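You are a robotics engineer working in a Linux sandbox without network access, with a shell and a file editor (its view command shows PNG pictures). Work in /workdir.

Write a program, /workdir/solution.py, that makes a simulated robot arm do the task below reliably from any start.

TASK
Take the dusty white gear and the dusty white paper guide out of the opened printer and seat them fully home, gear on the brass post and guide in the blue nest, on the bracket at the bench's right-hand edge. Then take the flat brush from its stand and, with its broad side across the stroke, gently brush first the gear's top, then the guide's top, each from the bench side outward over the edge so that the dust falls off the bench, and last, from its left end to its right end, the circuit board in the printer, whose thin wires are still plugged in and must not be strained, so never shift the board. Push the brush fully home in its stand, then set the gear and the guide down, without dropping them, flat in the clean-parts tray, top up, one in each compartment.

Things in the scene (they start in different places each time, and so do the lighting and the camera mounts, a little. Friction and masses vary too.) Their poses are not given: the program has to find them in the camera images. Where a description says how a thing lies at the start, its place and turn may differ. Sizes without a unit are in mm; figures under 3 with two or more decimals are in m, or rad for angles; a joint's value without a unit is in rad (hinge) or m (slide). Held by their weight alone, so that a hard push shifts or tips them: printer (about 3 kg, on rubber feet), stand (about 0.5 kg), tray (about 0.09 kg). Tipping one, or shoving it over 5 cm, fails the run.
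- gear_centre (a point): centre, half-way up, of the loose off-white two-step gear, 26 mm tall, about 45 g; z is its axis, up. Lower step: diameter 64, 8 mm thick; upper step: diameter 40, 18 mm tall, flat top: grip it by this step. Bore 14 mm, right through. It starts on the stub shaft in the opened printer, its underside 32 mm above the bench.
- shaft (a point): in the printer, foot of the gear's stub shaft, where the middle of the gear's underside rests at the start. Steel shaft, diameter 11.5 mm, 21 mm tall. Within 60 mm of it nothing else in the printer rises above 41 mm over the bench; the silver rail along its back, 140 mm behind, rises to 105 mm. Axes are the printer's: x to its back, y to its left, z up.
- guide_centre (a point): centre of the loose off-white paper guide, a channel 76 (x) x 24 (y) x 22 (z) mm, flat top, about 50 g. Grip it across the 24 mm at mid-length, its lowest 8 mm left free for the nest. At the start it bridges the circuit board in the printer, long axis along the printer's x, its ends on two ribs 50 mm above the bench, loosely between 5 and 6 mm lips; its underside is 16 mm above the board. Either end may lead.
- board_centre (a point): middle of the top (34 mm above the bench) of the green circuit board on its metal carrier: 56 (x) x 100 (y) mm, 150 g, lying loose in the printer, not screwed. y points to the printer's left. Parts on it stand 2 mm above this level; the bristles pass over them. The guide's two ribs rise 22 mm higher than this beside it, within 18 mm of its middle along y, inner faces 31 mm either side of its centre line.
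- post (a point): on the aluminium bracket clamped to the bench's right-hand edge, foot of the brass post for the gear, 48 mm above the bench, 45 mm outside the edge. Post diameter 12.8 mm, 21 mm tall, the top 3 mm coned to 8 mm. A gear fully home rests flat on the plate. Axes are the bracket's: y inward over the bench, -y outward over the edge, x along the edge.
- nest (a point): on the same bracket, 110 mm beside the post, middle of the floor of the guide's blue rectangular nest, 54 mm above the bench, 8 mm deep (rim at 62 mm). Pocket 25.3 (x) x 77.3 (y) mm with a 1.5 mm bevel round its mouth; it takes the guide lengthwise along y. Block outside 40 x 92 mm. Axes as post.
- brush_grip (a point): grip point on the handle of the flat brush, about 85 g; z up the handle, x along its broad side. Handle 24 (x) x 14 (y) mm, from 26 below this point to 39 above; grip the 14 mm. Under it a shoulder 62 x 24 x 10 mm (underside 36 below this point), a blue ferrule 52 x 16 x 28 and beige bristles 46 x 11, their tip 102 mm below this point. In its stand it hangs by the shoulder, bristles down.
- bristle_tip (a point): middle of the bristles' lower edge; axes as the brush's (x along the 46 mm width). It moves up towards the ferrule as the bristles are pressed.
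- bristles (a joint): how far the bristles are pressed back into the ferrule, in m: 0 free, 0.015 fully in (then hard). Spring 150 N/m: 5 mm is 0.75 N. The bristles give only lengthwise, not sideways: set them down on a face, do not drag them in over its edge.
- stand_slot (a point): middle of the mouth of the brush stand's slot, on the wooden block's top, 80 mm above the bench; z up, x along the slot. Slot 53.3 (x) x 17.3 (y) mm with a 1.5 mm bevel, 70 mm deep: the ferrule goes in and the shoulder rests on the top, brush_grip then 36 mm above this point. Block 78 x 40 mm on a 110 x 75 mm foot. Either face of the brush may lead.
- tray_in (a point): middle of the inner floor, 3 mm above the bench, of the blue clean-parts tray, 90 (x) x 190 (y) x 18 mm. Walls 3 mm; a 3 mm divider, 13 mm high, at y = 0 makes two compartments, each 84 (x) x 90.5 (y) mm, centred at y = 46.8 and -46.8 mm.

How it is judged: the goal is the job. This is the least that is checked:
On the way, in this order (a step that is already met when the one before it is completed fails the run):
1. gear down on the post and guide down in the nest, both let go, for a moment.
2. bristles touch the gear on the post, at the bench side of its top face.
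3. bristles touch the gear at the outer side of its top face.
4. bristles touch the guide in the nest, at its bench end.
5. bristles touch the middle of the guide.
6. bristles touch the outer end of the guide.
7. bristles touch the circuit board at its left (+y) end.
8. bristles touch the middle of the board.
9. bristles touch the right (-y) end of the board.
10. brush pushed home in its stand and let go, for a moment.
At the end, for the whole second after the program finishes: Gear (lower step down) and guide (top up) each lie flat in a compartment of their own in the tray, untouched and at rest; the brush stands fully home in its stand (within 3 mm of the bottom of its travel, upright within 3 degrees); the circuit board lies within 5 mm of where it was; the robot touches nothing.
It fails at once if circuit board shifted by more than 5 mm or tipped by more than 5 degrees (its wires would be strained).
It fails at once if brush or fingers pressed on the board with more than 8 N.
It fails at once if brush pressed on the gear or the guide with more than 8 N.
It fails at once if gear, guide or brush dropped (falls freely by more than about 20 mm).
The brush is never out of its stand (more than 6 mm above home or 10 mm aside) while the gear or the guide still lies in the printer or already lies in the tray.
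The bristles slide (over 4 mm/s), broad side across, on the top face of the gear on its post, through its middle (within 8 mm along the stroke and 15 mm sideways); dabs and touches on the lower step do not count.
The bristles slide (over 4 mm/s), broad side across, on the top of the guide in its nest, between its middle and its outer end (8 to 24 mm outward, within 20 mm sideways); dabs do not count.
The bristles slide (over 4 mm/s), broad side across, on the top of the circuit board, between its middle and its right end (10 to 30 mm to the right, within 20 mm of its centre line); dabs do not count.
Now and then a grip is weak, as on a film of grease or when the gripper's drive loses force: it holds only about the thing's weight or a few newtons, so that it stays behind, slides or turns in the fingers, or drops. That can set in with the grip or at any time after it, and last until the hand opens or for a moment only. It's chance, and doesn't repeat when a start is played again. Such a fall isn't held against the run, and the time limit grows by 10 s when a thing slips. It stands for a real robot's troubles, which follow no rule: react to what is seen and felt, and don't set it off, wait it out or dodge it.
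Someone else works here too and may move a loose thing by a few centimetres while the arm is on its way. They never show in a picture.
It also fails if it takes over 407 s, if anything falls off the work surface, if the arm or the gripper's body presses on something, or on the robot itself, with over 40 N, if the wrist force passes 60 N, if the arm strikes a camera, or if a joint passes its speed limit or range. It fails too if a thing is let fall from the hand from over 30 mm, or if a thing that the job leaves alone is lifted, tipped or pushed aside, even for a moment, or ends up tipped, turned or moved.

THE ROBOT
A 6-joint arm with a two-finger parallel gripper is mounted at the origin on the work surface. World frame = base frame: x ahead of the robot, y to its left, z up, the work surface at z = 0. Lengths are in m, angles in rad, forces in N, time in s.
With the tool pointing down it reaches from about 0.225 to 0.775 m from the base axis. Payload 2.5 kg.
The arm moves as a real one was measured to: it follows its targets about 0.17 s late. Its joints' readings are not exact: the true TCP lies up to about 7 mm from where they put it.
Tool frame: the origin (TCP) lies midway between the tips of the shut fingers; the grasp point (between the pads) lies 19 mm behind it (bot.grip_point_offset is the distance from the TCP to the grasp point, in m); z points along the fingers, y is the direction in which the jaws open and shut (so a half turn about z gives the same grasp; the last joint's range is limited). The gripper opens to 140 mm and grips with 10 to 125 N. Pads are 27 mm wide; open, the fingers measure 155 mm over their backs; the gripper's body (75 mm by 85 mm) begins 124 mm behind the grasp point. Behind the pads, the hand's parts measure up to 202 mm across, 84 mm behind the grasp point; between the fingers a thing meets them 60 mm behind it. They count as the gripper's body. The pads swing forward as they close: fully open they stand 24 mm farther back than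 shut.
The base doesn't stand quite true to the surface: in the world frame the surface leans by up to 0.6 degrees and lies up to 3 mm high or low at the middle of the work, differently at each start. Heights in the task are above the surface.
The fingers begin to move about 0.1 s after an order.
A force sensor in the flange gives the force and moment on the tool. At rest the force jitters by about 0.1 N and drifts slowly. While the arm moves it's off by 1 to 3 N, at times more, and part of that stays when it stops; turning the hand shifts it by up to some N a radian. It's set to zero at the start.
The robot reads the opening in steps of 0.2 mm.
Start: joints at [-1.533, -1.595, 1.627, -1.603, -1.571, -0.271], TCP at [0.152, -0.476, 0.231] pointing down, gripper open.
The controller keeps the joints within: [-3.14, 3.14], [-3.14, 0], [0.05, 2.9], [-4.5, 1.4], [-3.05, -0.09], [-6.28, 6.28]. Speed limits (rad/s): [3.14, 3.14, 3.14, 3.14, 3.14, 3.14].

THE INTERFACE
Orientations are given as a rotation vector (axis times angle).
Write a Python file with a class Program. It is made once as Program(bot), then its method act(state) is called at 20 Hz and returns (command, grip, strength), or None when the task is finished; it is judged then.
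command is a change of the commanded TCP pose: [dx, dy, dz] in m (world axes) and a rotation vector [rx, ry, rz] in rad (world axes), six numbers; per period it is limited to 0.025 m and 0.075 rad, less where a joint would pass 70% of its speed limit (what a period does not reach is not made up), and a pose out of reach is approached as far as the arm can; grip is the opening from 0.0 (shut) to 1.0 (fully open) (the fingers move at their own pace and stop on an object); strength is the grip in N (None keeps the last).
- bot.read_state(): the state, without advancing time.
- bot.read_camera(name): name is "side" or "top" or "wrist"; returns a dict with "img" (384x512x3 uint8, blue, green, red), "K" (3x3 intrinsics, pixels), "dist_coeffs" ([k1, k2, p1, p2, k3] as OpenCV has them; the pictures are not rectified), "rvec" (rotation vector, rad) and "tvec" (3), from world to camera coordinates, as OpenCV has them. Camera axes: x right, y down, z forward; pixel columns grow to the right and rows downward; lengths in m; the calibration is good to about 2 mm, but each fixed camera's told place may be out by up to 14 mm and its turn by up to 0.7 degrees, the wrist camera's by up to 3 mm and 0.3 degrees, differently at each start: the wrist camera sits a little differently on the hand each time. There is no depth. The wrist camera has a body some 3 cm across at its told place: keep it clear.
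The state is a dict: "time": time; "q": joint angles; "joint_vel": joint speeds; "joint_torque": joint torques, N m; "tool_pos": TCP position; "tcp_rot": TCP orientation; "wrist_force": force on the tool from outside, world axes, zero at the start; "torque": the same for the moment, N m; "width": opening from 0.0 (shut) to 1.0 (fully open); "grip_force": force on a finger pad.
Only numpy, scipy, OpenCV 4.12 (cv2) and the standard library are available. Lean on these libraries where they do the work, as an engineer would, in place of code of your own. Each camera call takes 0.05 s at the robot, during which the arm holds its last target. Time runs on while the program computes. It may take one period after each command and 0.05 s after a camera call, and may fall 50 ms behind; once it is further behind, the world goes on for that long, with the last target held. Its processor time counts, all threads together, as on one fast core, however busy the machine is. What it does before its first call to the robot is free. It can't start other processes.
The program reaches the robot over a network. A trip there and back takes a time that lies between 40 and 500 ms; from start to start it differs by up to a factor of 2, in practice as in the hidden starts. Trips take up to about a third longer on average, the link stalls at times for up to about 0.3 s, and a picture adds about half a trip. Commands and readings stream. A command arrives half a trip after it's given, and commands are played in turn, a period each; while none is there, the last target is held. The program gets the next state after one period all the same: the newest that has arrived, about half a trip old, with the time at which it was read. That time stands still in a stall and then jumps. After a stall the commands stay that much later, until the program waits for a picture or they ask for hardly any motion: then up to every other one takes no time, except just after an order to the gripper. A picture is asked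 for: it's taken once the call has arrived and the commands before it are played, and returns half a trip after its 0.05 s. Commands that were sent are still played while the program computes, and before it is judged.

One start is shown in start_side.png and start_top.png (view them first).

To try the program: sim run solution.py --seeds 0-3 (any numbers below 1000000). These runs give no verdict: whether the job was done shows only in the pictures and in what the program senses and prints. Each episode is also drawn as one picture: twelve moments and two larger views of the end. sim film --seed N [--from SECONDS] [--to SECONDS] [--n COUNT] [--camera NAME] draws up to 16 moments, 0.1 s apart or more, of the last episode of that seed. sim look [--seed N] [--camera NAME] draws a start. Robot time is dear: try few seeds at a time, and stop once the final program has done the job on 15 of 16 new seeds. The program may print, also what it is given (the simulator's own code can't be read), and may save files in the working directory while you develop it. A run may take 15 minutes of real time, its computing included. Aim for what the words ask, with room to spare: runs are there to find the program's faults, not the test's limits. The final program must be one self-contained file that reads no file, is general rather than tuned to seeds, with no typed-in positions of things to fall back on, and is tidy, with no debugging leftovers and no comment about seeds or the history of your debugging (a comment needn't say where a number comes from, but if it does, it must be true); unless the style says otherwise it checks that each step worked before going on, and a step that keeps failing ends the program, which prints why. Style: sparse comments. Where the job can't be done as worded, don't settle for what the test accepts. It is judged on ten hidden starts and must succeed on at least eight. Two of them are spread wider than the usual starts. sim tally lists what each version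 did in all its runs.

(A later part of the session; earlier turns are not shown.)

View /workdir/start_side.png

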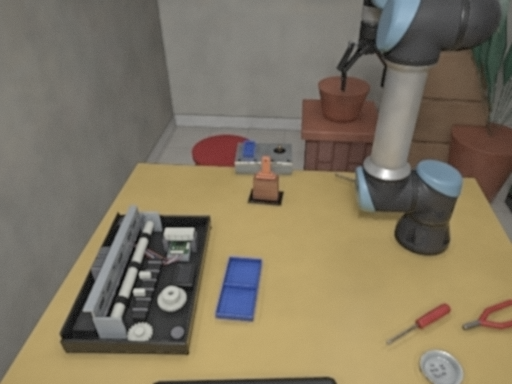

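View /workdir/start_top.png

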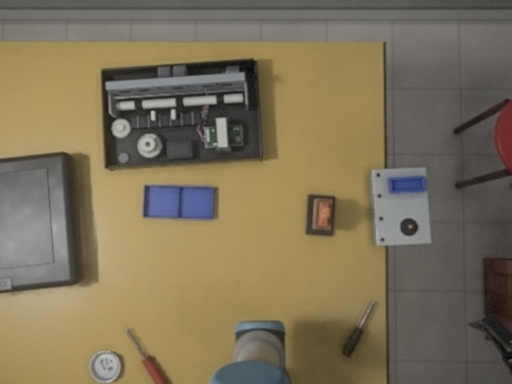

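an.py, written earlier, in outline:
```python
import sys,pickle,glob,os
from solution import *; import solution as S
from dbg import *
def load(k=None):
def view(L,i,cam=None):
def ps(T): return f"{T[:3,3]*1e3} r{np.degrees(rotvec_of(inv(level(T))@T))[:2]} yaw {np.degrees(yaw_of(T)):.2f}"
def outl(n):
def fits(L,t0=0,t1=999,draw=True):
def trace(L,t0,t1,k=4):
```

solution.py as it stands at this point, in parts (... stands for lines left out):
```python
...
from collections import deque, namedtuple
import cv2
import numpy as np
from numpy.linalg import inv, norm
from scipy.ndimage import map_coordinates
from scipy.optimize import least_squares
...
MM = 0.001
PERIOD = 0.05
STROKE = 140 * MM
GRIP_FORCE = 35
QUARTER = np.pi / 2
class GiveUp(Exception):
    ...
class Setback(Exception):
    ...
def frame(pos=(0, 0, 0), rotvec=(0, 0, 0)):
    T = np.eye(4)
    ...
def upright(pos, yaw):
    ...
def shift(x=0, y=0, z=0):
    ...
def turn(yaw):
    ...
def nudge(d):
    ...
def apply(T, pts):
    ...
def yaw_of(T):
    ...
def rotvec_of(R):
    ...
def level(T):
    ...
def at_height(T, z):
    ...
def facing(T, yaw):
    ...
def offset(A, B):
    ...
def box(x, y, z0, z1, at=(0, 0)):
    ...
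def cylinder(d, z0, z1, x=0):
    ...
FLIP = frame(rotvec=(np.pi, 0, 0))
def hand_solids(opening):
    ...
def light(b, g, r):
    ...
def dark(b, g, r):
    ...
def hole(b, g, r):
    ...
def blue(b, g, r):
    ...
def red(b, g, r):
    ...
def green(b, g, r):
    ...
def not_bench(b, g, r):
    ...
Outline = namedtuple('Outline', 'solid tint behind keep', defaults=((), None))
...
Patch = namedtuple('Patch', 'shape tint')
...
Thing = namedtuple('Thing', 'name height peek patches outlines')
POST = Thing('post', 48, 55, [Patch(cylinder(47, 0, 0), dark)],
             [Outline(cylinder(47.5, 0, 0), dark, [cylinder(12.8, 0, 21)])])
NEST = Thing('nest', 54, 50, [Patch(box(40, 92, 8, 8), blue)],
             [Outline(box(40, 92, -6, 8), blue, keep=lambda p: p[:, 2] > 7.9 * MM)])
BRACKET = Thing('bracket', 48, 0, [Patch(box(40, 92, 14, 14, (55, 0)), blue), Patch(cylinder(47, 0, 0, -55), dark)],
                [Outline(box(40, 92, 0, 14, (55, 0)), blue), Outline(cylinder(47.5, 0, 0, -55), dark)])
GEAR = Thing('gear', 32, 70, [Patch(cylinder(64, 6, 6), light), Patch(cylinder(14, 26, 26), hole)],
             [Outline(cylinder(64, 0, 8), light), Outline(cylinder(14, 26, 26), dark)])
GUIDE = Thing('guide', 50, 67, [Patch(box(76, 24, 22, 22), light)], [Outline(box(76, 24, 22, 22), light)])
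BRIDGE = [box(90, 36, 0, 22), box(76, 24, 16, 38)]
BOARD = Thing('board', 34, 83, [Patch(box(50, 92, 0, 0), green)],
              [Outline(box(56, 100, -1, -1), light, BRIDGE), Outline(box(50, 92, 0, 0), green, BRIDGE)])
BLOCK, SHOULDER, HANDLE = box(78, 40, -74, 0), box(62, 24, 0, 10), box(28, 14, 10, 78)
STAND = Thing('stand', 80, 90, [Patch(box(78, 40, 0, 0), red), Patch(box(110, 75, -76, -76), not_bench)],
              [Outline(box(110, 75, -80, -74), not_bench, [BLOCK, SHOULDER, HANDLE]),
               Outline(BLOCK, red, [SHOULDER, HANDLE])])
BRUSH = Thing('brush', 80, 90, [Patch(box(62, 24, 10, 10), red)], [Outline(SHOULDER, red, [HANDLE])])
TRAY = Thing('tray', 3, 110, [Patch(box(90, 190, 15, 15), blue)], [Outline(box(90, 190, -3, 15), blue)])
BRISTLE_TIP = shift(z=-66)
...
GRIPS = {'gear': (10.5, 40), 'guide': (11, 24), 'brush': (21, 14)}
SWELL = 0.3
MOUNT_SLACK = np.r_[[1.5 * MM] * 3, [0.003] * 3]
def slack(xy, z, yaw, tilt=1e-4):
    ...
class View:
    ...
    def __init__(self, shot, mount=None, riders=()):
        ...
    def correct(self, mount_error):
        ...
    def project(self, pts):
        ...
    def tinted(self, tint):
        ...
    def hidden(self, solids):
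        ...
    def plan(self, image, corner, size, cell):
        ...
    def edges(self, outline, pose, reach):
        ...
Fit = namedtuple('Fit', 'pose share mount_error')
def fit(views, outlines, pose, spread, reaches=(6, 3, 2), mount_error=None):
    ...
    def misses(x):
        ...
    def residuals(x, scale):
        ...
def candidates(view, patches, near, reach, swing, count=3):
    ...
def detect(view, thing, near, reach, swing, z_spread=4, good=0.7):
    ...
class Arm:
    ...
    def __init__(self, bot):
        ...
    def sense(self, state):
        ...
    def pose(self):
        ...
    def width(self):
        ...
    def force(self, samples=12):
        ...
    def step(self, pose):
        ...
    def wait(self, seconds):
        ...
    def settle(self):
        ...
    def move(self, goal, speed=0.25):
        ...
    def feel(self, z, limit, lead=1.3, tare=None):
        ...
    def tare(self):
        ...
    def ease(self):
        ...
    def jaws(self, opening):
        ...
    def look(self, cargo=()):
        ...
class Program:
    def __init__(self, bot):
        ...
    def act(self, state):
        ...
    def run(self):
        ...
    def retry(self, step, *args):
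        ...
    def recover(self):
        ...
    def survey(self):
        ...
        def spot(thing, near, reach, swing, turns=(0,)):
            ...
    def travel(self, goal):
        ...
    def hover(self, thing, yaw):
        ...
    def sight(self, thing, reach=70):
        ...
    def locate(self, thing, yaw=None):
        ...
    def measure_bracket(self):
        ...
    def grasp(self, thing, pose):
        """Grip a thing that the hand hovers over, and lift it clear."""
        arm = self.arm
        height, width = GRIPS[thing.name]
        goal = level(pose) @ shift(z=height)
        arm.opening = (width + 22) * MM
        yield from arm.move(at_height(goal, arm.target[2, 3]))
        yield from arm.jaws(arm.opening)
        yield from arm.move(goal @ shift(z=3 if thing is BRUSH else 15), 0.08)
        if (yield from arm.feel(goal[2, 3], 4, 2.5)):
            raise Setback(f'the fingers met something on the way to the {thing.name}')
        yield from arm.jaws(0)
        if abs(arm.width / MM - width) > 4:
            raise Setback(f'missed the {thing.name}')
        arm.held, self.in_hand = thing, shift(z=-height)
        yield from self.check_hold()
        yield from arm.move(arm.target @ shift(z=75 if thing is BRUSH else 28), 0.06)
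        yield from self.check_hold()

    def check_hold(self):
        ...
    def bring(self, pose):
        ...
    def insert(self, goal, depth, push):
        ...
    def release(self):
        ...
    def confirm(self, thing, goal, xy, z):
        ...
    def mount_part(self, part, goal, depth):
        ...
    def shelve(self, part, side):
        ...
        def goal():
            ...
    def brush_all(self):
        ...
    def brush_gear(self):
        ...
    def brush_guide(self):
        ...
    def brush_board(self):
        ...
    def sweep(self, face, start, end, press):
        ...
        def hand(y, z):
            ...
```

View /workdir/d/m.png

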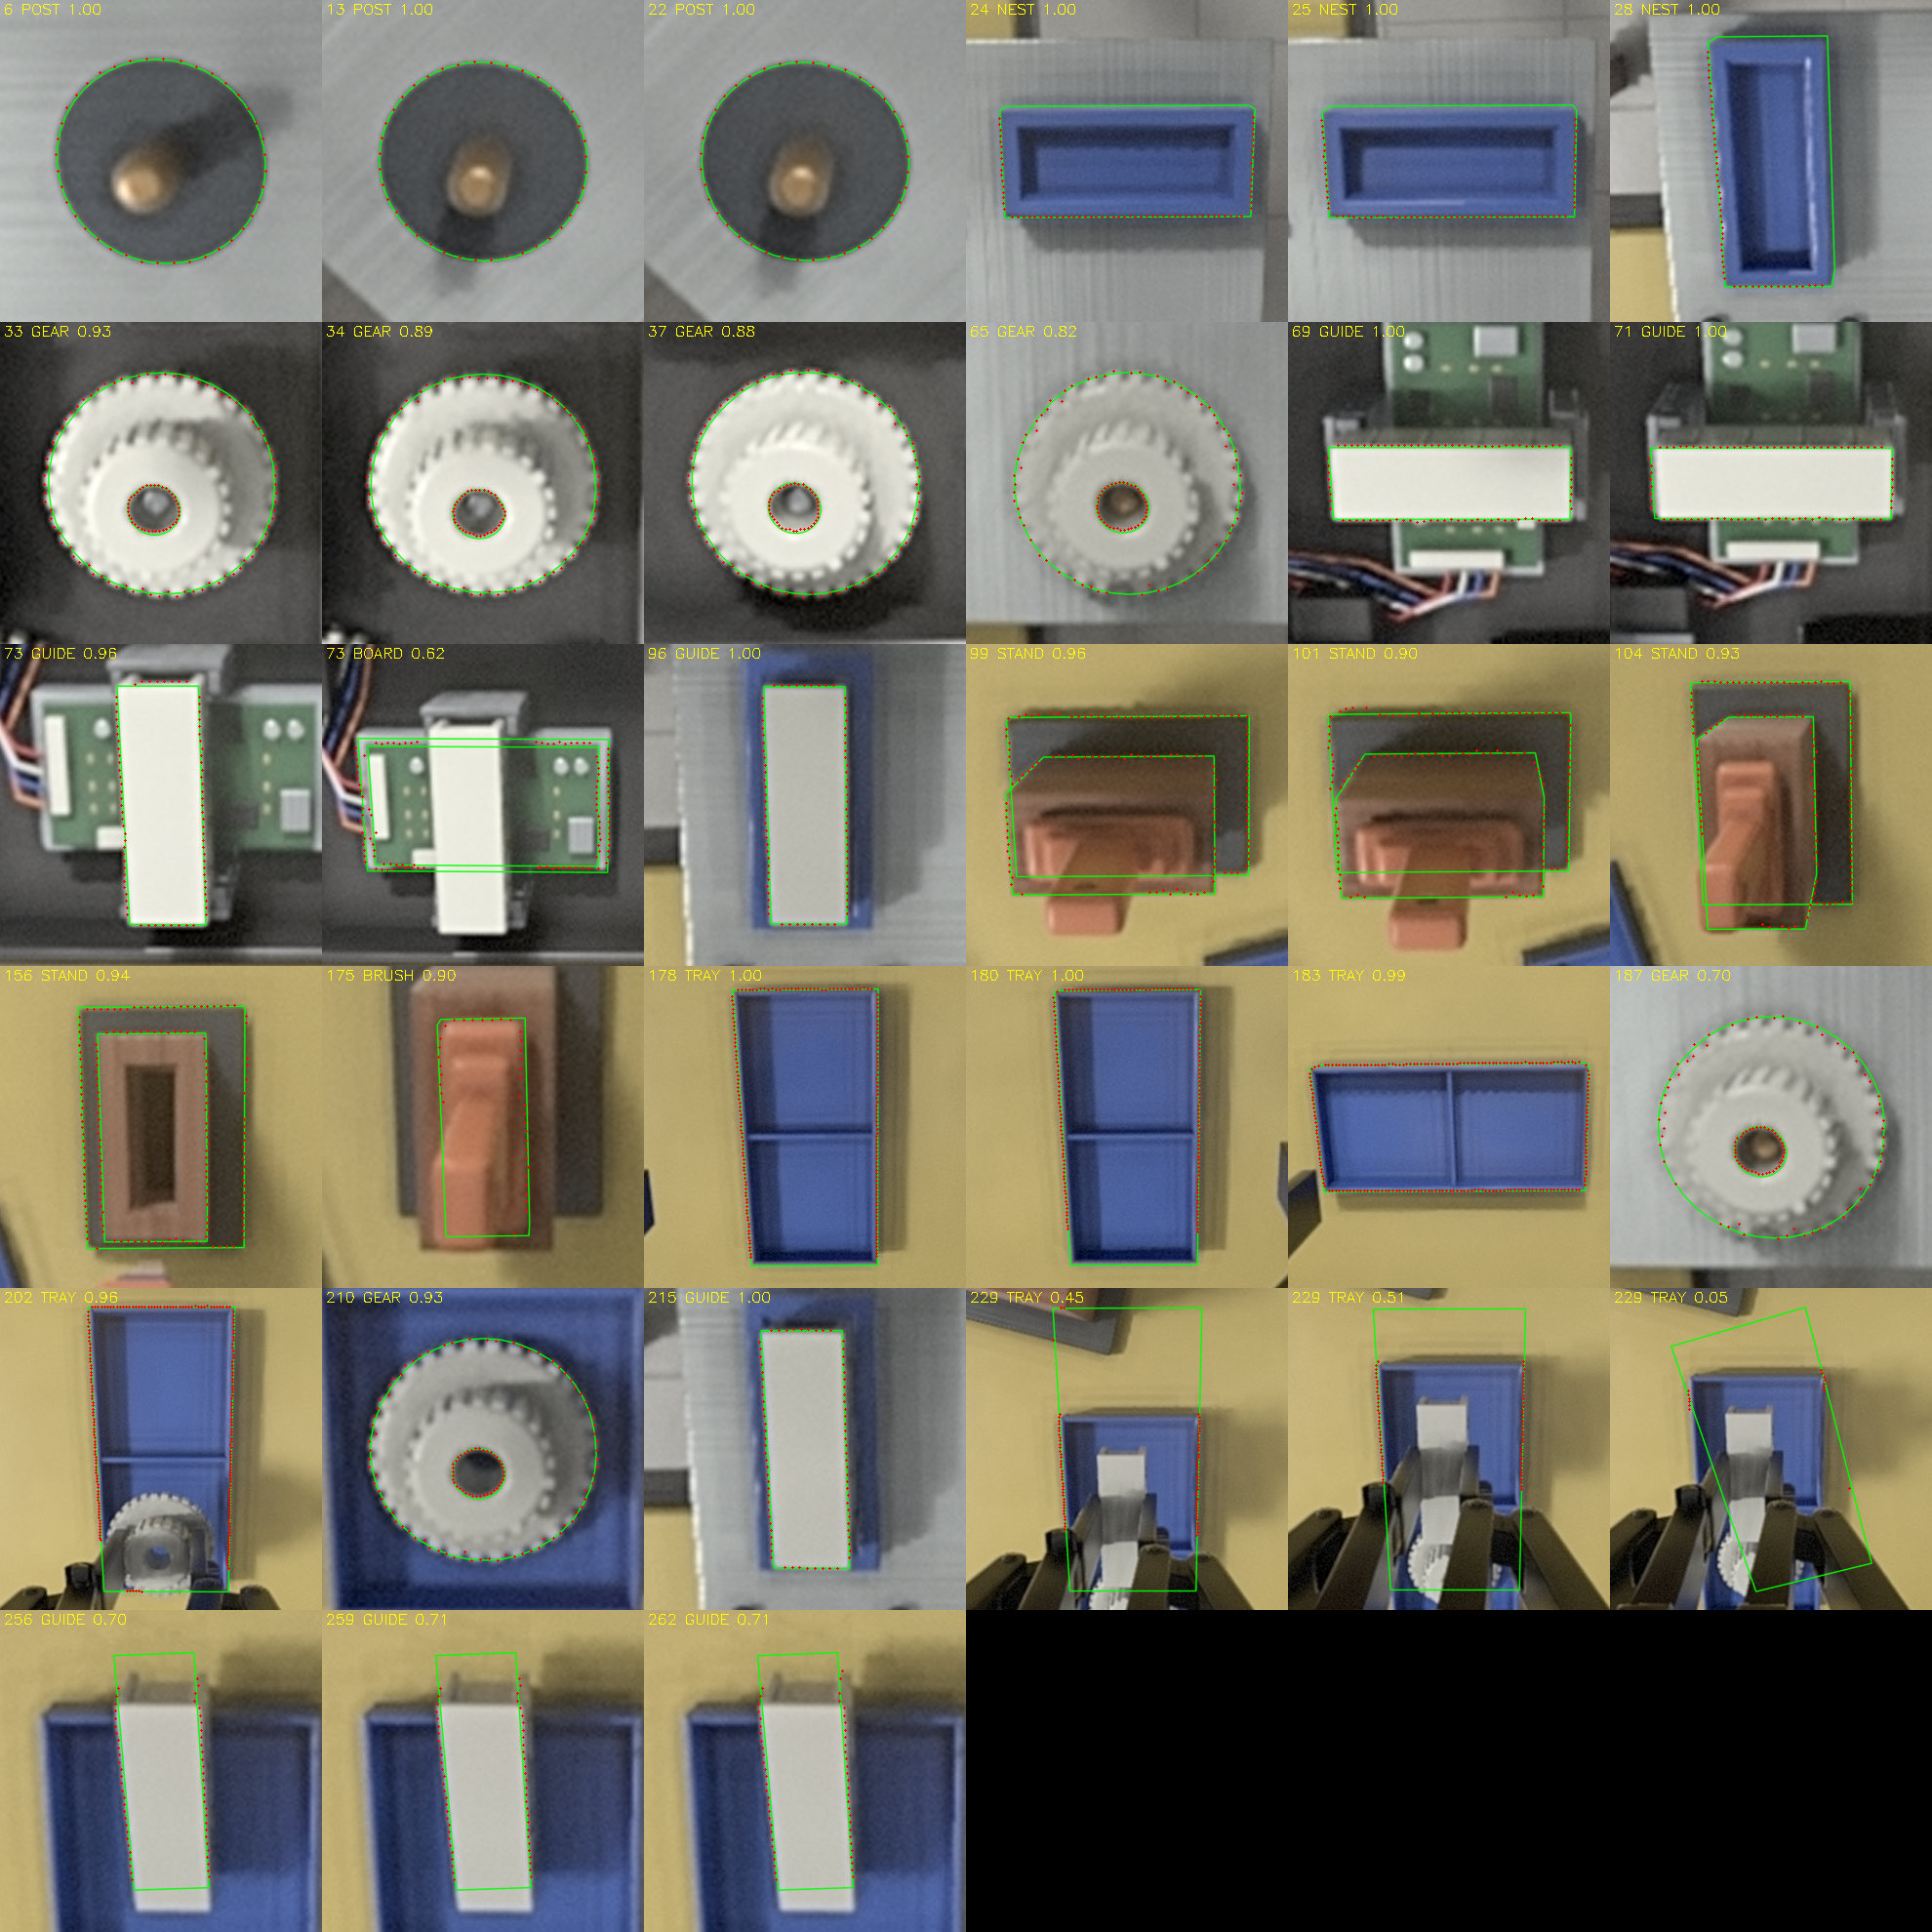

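```bash
cd /workdir; cat > t3.py <<'E'
from an import *
L=load(sys.argv[1]); out=[]
for i,s in enumerate(L['shots']):
    if 'check_hold' in s['who'] or 'brush_' in s['who'] and 'locate' not in s['who']:
        im=cv2.resize(s['shot']['img'][140:300,165:295],None,fx=2.5,fy=2.5,interpolation=cv2.INTER_CUBIC)
        cv2.putText(im,f"{i} {s['t']:.0f}",(3,14),0,.5,(0,255,255),1); out.append(im)
sheet(out[:24],6)
E
python3 t3.py -; python3 an.py trace - 108 114.5 3
```

View /workdir/d/m.png

```text
108.00 brush_all/grasp/feel                   [492.13 -45.97 104.9 ] [-0.02  0.01  0.19] [1.59 3.62 0.7 ] w36.1 g0.0
108.16 brush_all/grasp/jaws/wait              [492.13 -45.97 104.9 ] [-0.01  0.02  0.03] [1.76 3.71 0.39] w36.1 g0.0
108.28 brush_all/grasp/jaws/wait              [492.13 -45.97 104.9 ] [-0.01  0.01  0.  ] [1.61 3.65 0.44] w36.1 g0.0
108.46 brush_all/grasp/jaws/wait              [492.13 -45.97 104.9 ] [-0.01  0.01 -0.01] [1.68 3.85 0.53] w24.1 g0.0
108.61 brush_all/grasp/jaws/wait              [492.13 -45.97 104.9 ] [ 0.04 -0.    0.06] [1.67 3.63 1.33] w13.3 g35.9
108.72 brush_all/grasp/check_hold/look/wait   [492.13 -45.97 104.9 ] [ 0.02 -0.    0.03] [1.7  3.86 1.12] w13.3 g36.4
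108.89 brush_all/grasp/check_hold/look/wait   [492.13 -45.97 104.9 ] [-0.02  0.02 -0.02] [2.16 3.78 0.24] w13.9 g11.3
109.05 brush_all/grasp/check_hold/look/wait   [492.13 -45.97 104.9 ] [-0.03  0.01 -0.02] [1.71 3.63 0.5 ] w13.9 g11.3
109.61 brush_all/grasp/move                   [492.13 -45.97 105.05] [-0.01  0.03 -0.17] [1.85 3.9  0.56] w13.9 g11.3
109.83 brush_all/grasp/move                   [492.13 -45.97 107.22] [-0.01  0.02 -2.32] [1.85 3.79 0.36] w13.9 g11.3
109.95 brush_all/grasp/move                   [492.13 -45.97 111.6 ] [-0.02  0.01 -6.71] [1.66 3.89 0.49] w13.9 g11.3
110.12 brush_all/grasp/move                   [492.13 -45.97 117.75] [ -0.11   0.05 -12.41] [ 1.57  3.7  -0.89] w13.9 g11.2
110.29 brush_all/grasp/move                   [492.13 -45.97 125.23] [ -0.12   0.04 -17.76] [ 1.52  3.86 -0.84] w13.9 g11.2
110.42 brush_all/grasp/move                   [492.13 -45.97 133.59] [ -0.1    0.05 -22.5 ] [ 2.01  4.07 -1.38] w13.9 g11.2
110.60 brush_all/grasp/move                   [492.13 -45.97 142.4 ] [ -0.08   0.05 -24.38] [ 2.03  4.3  -1.35] w13.9 g11.2
110.74 brush_all/grasp/move                   [492.13 -45.97 151.21] [ -0.06   0.03 -26.19] [ 1.44  4.03 -0.92] w13.9 g11.2
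110.88 brush_all/grasp/move                   [492.13 -45.97 159.57] [ -0.05   0.03 -27.26] [ 1.49  3.93 -1.24] w13.9 g11.2
111.04 brush_all/grasp/move                   [492.13 -45.97 167.05] [ -0.03   0.03 -25.08] [ 1.57  3.47 -0.86] w13.9 g11.2
111.19 brush_all/grasp/move                   [492.13 -45.97 173.2 ] [ -0.03   0.02 -22.5 ] [ 2.04  3.76 -1.35] w13.9 g11.2
111.33 brush_all/grasp/move                   [492.13 -45.97 177.58] [ -0.02   0.01 -19.01] [ 1.44  3.82 -1.38] w13.9 g11.2
111.45 brush_all/grasp/move                   [492.13 -45.97 179.75] [ -0.02   0.   -15.25] [ 1.28  3.71 -1.4 ] w13.9 g11.2
111.62 brush_all/grasp/check_hold/look/wait   [492.13 -45.97 179.9 ] [-0.03  0.01 -7.92] [ 1.84  3.76 -0.8 ] w13.9 g11.2
111.78 brush_all/grasp/check_hold/look/wait   [492.13 -45.97 179.9 ] [-0.02  0.02 -3.11] [ 1.46  4.21 -1.05] w13.9 g11.2
111.94 brush_all/grasp/check_hold/look/wait   [492.13 -45.97 179.9 ] [-0.01  0.01 -0.71] [ 2.03  3.61 -0.16] w13.9 g11.2
112.58 brush_all/brush_gear/sweep/travel/move [492.13 -45.97 182.57] [-0.05  0.03 -2.75] [ 1.61  3.94 -0.83] w13.9 g11.2
112.71 brush_all/brush_gear/sweep/travel/move [492.13 -45.97 191.59] [ -0.06   0.03 -11.77] [ 1.91  3.79 -0.8 ] w13.9 g11.2
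112.88 brush_all/brush_gear/sweep/travel/move [492.13 -45.97 197.  ] [ -0.13   0.05 -16.8 ] [ 1.88  3.8  -0.93] w13.9 g11.2
113.03 brush_all/brush_gear/sweep/travel/move [490.14 -53.73 197.  ] [  1.85   7.82 -13.04] [ 1.42  4.28 -1.28] w13.3 g41.2
113.15 brush_all/brush_gear/sweep/travel/move [484.71 -74.94 197.  ] [ 7.39 29.   -6.88] [ 1.44  4.29 -1.31] w13.3 g41.0
113.29 brush_all/brush_gear/sweep/travel/move [ 476.63 -106.51  197.  ] [15.47 60.32 -1.9 ] [ 2.47  4.7  -1.02] w13.3 g41.0
113.47 brush_all/brush_gear/sweep/travel/move [ 466.7  -145.32  197.  ] [23.55 92.08 -0.3 ] [ 2.05  5.26 -0.78] w13.2 g41.0
113.62 brush_all/brush_gear/sweep/travel/move [ 455.71 -188.27  197.  ] [ 29.91 116.44  -0.11] [ 2.13  4.3  -1.25] w13.2 g41.0
113.77 brush_all/brush_gear/sweep/travel/move [ 444.45 -232.25  197.  ] [ 33.93 131.23  -0.06] [ 1.87  4.85 -1.41] w13.2 g41.0
113.88 brush_all/brush_gear/sweep/travel/move [ 433.72 -274.17  197.  ] [ 38.14 147.02  -0.04] [ 0.91  4.92 -1.53] w13.3 g41.0
114.08 brush_all/brush_gear/sweep/travel/move [ 424.32 -310.91  197.  ] [ 33.08 126.34  -0.08] [ 1.36  4.73 -0.01] w13.3 g41.0
114.22 brush_all/brush_gear/sweep/travel/move [ 417.03 -339.37  197.  ] [ 29.93 113.83  -0.03] [ 1.72  5.17 -1.05] w13.3 g41.0
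114.37 brush_all/brush_gear/sweep/travel/move [ 412.66 -356.44  197.  ] [24.1  91.34 -0.01] [ 0.65  4.8  -1.03] w13.3 g41.0
114.50 brush_all/brush_gear/sweep/travel/move [ 411.76 -359.97  196.91] [16.25 61.27  0.06] [ 0.8   3.91 -1.02] w13.3 g41.0
```

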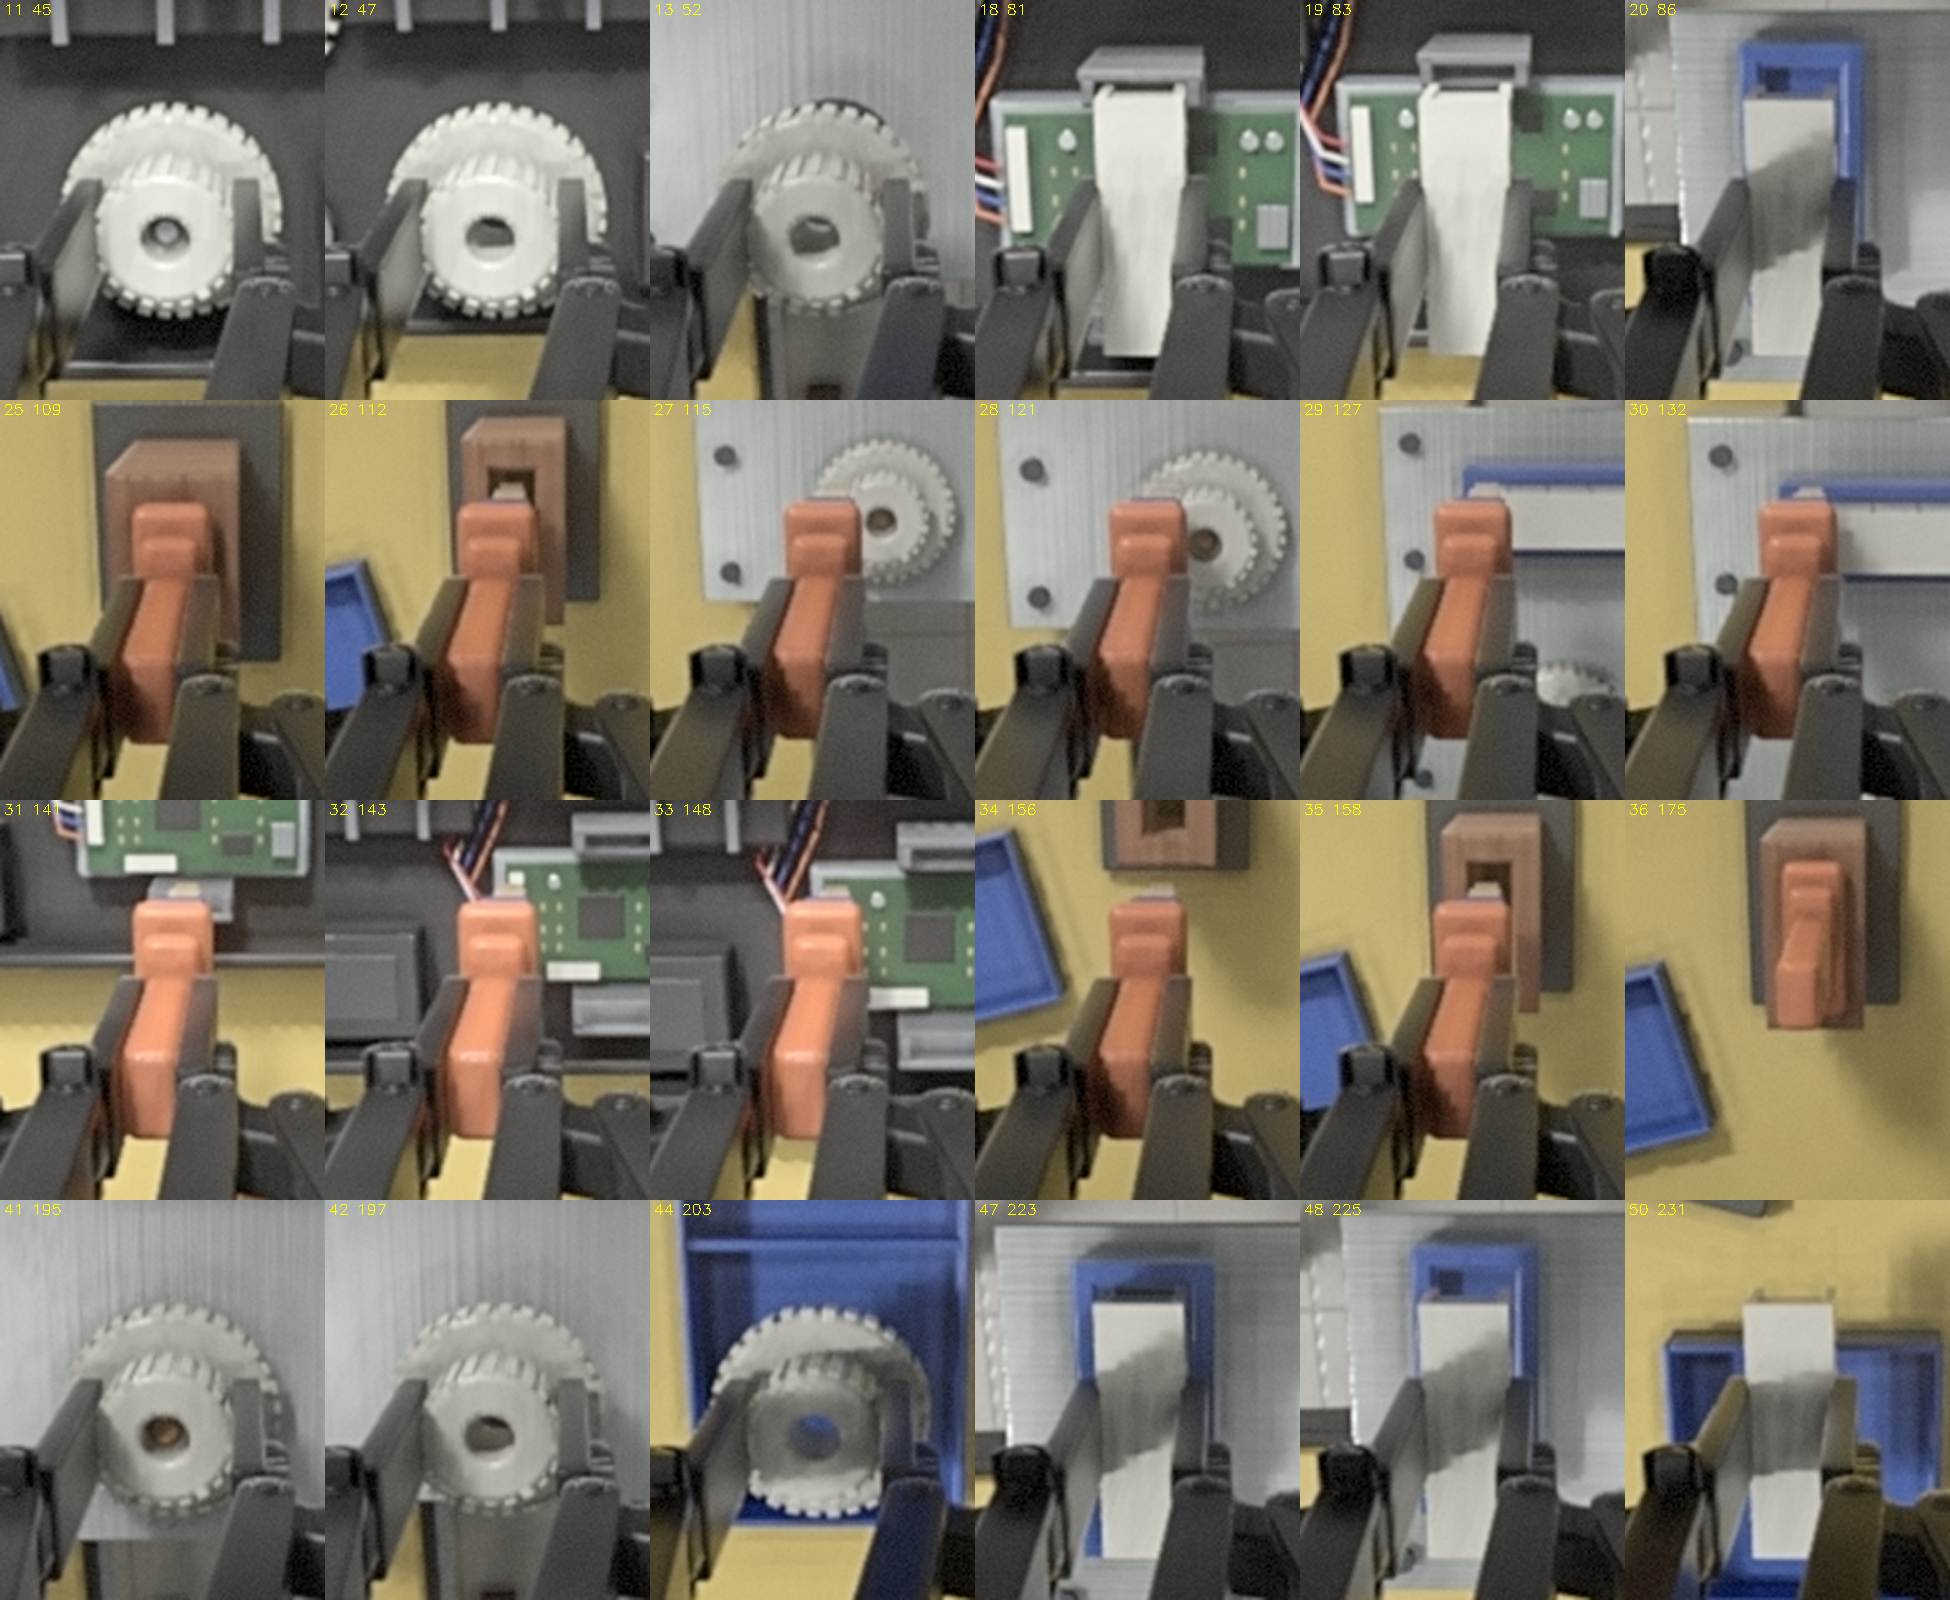

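```bash
cd /workdir; cat > t4.py <<'E'
from an import *
L=load('60653')
def orange(b,g,r): return 300*(r-g)/(r+g+20)
H={'brush':[Outline(box(62,24,5,5),orange,keep=lambda p:(p[:,0]>30*MM)&(abs(p[:,1])<9*MM)),Outline(box(26,14,74,74),orange,keep=lambda p:(p[:,0]<-12.9*MM))],
'guide':[Outline(box(76,24,22,22),light,keep=lambda p:(p[:,0]>18*MM)|(p[:,0]<-37.9*MM)&(p[:,1]>-4*MM))],
'gear':[Outline(cylinder(64,0,8),light,keep=lambda p:p[:,0]>18*MM),Outline(cylinder(14,26,26),dark),Outline(cylinder(39,26,26),light,keep=lambda p:p[:,0]<-15*MM)]}
out=[]
for n,ids in (('gear',(11,12,13,41,42,44)),('guide',(18,19,20,47,48,50)),('brush',(25,26,27,28,29,30,31,32,33,34,35))):
    for i in ids:
        v=view(L,i); sc=v.screens; v.screens=[]
        h=GRIPS[n][0]
        f=fit([v],H[n],v.hand,[.2*MM,.5*MM,6*MM,1e-4,.03 if n!='gear' else 1e-4,1e-4]) if 0 else None
        M=[o._replace(solid=o.solid-[0,0,h*MM]) for o in H[n]]
        f=fit([v],M,v.hand,[.2*MM,.5*MM,6*MM,1e-4,.05 if n!='gear' else 1e-4,1e-4],(8,4,2))
        print(n,i,ps(inv(v.hand)@f.pose),round(f.share,2))
        out.append(overlay(v,M,f.pose,r=70,size=330))
v=view(L,31); B=[f for f in L['fits'] if f['name']=='BOARD'][-1]['pose']
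for M in ([Outline(box(56,100,-1,-1),light)],[Outline(box(50,92,0,0),green)],[Outline(box(52,92,0,0),green)],[Outline(box(54,92,0,0),green)]):
    f=fit([v],M,B,slack(4,.1,.05)); print(offset(B,f.pose),f.share)
out.append(overlay(v,M,f.pose,size=330))
sheet(out,6)
E
python3 t4.py
```

View /workdir/d/m.png

```text
gear 11 [ 0.12 -0.1   0.15] r[0. 0.] yaw -0.00 0.93
gear 12 [ 0.12 -0.1   0.31] r[0. 0.] yaw -0.00 0.93
gear 13 [ 0.07  0.13 -0.23] r[0. 0.] yaw 0.00 0.77
gear 41 [ 0.03  0.14 -0.91] r[0. 0.] yaw -0.00 0.85
gear 42 [ 0.1   0.19 -0.7 ] r[0. 0.] yaw 0.00 0.81
gear 44 [ 0.04  0.33 -0.78] r[0. 0.] yaw -0.00 0.75
guide 18 [ 0.1   0.19 -1.92] r[-0.   3.9] yaw 0.00 0.95
guide 19 [ 0.09  0.24 -2.47] r[-0.   3.6] yaw 0.00 0.95
guide 20 [ 0.   -0.14 -0.85] r[ 0.   -0.68] yaw 0.00 1.0
guide 47 [-0.   -0.27  1.23] r[ 0.   -1.88] yaw -0.00 1.0
guide 48 [-0.04 -0.3   1.47] r[-0.   -1.88] yaw -0.00 1.0
guide 50 [-0.02 -0.22  1.96] r[ 0.   -1.91] yaw -0.00 0.98
brush 25 [ 0.04  0.   -7.29] r[-0.   -1.59] yaw -0.00 0.93
brush 26 [ 0.02  0.   -5.1 ] r[-0.   -0.01] yaw -0.00 0.73
brush 27 [ 0.02  0.   -6.75] r[-0.    0.59] yaw 0.00 0.8
brush 28 [ 0.02  0.   -6.11] r[-0.   0.8] yaw 0.00 0.87
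brush 29 [ 0.03  0.   -7.26] r[-0.    0.23] yaw 0.00 0.87
brush 30 [ 0.03  0.   -7.42] r[-0.    0.14] yaw -0.00 0.93
brush 31 [ 0.03  0.   -7.58] r[-0.   -0.26] yaw -0.00 1.0
brush 32 [ 0.03  0.   -7.67] r[-0.   -0.44] yaw -0.00 0.73
brush 33 [ 0.03  0.   -7.28] r[-0.   -0.56] yaw -0.00 0.8
brush 34 [ 0.03  0.   -7.82] r[-0.   -0.18] yaw 0.00 0.87
brush 35 [ 0.03  0.   -7.98] r[-0.   -0.32] yaw -0.00 0.8
[1.03 0.78 0.02] 0.8380952380952381
[0.3 0.7 0. ] 0.8315789473684211
[0.23 0.68 0.01] 0.7835051546391752
[ 0.15 -0.62 -0.  ] 0.711340206185567
```

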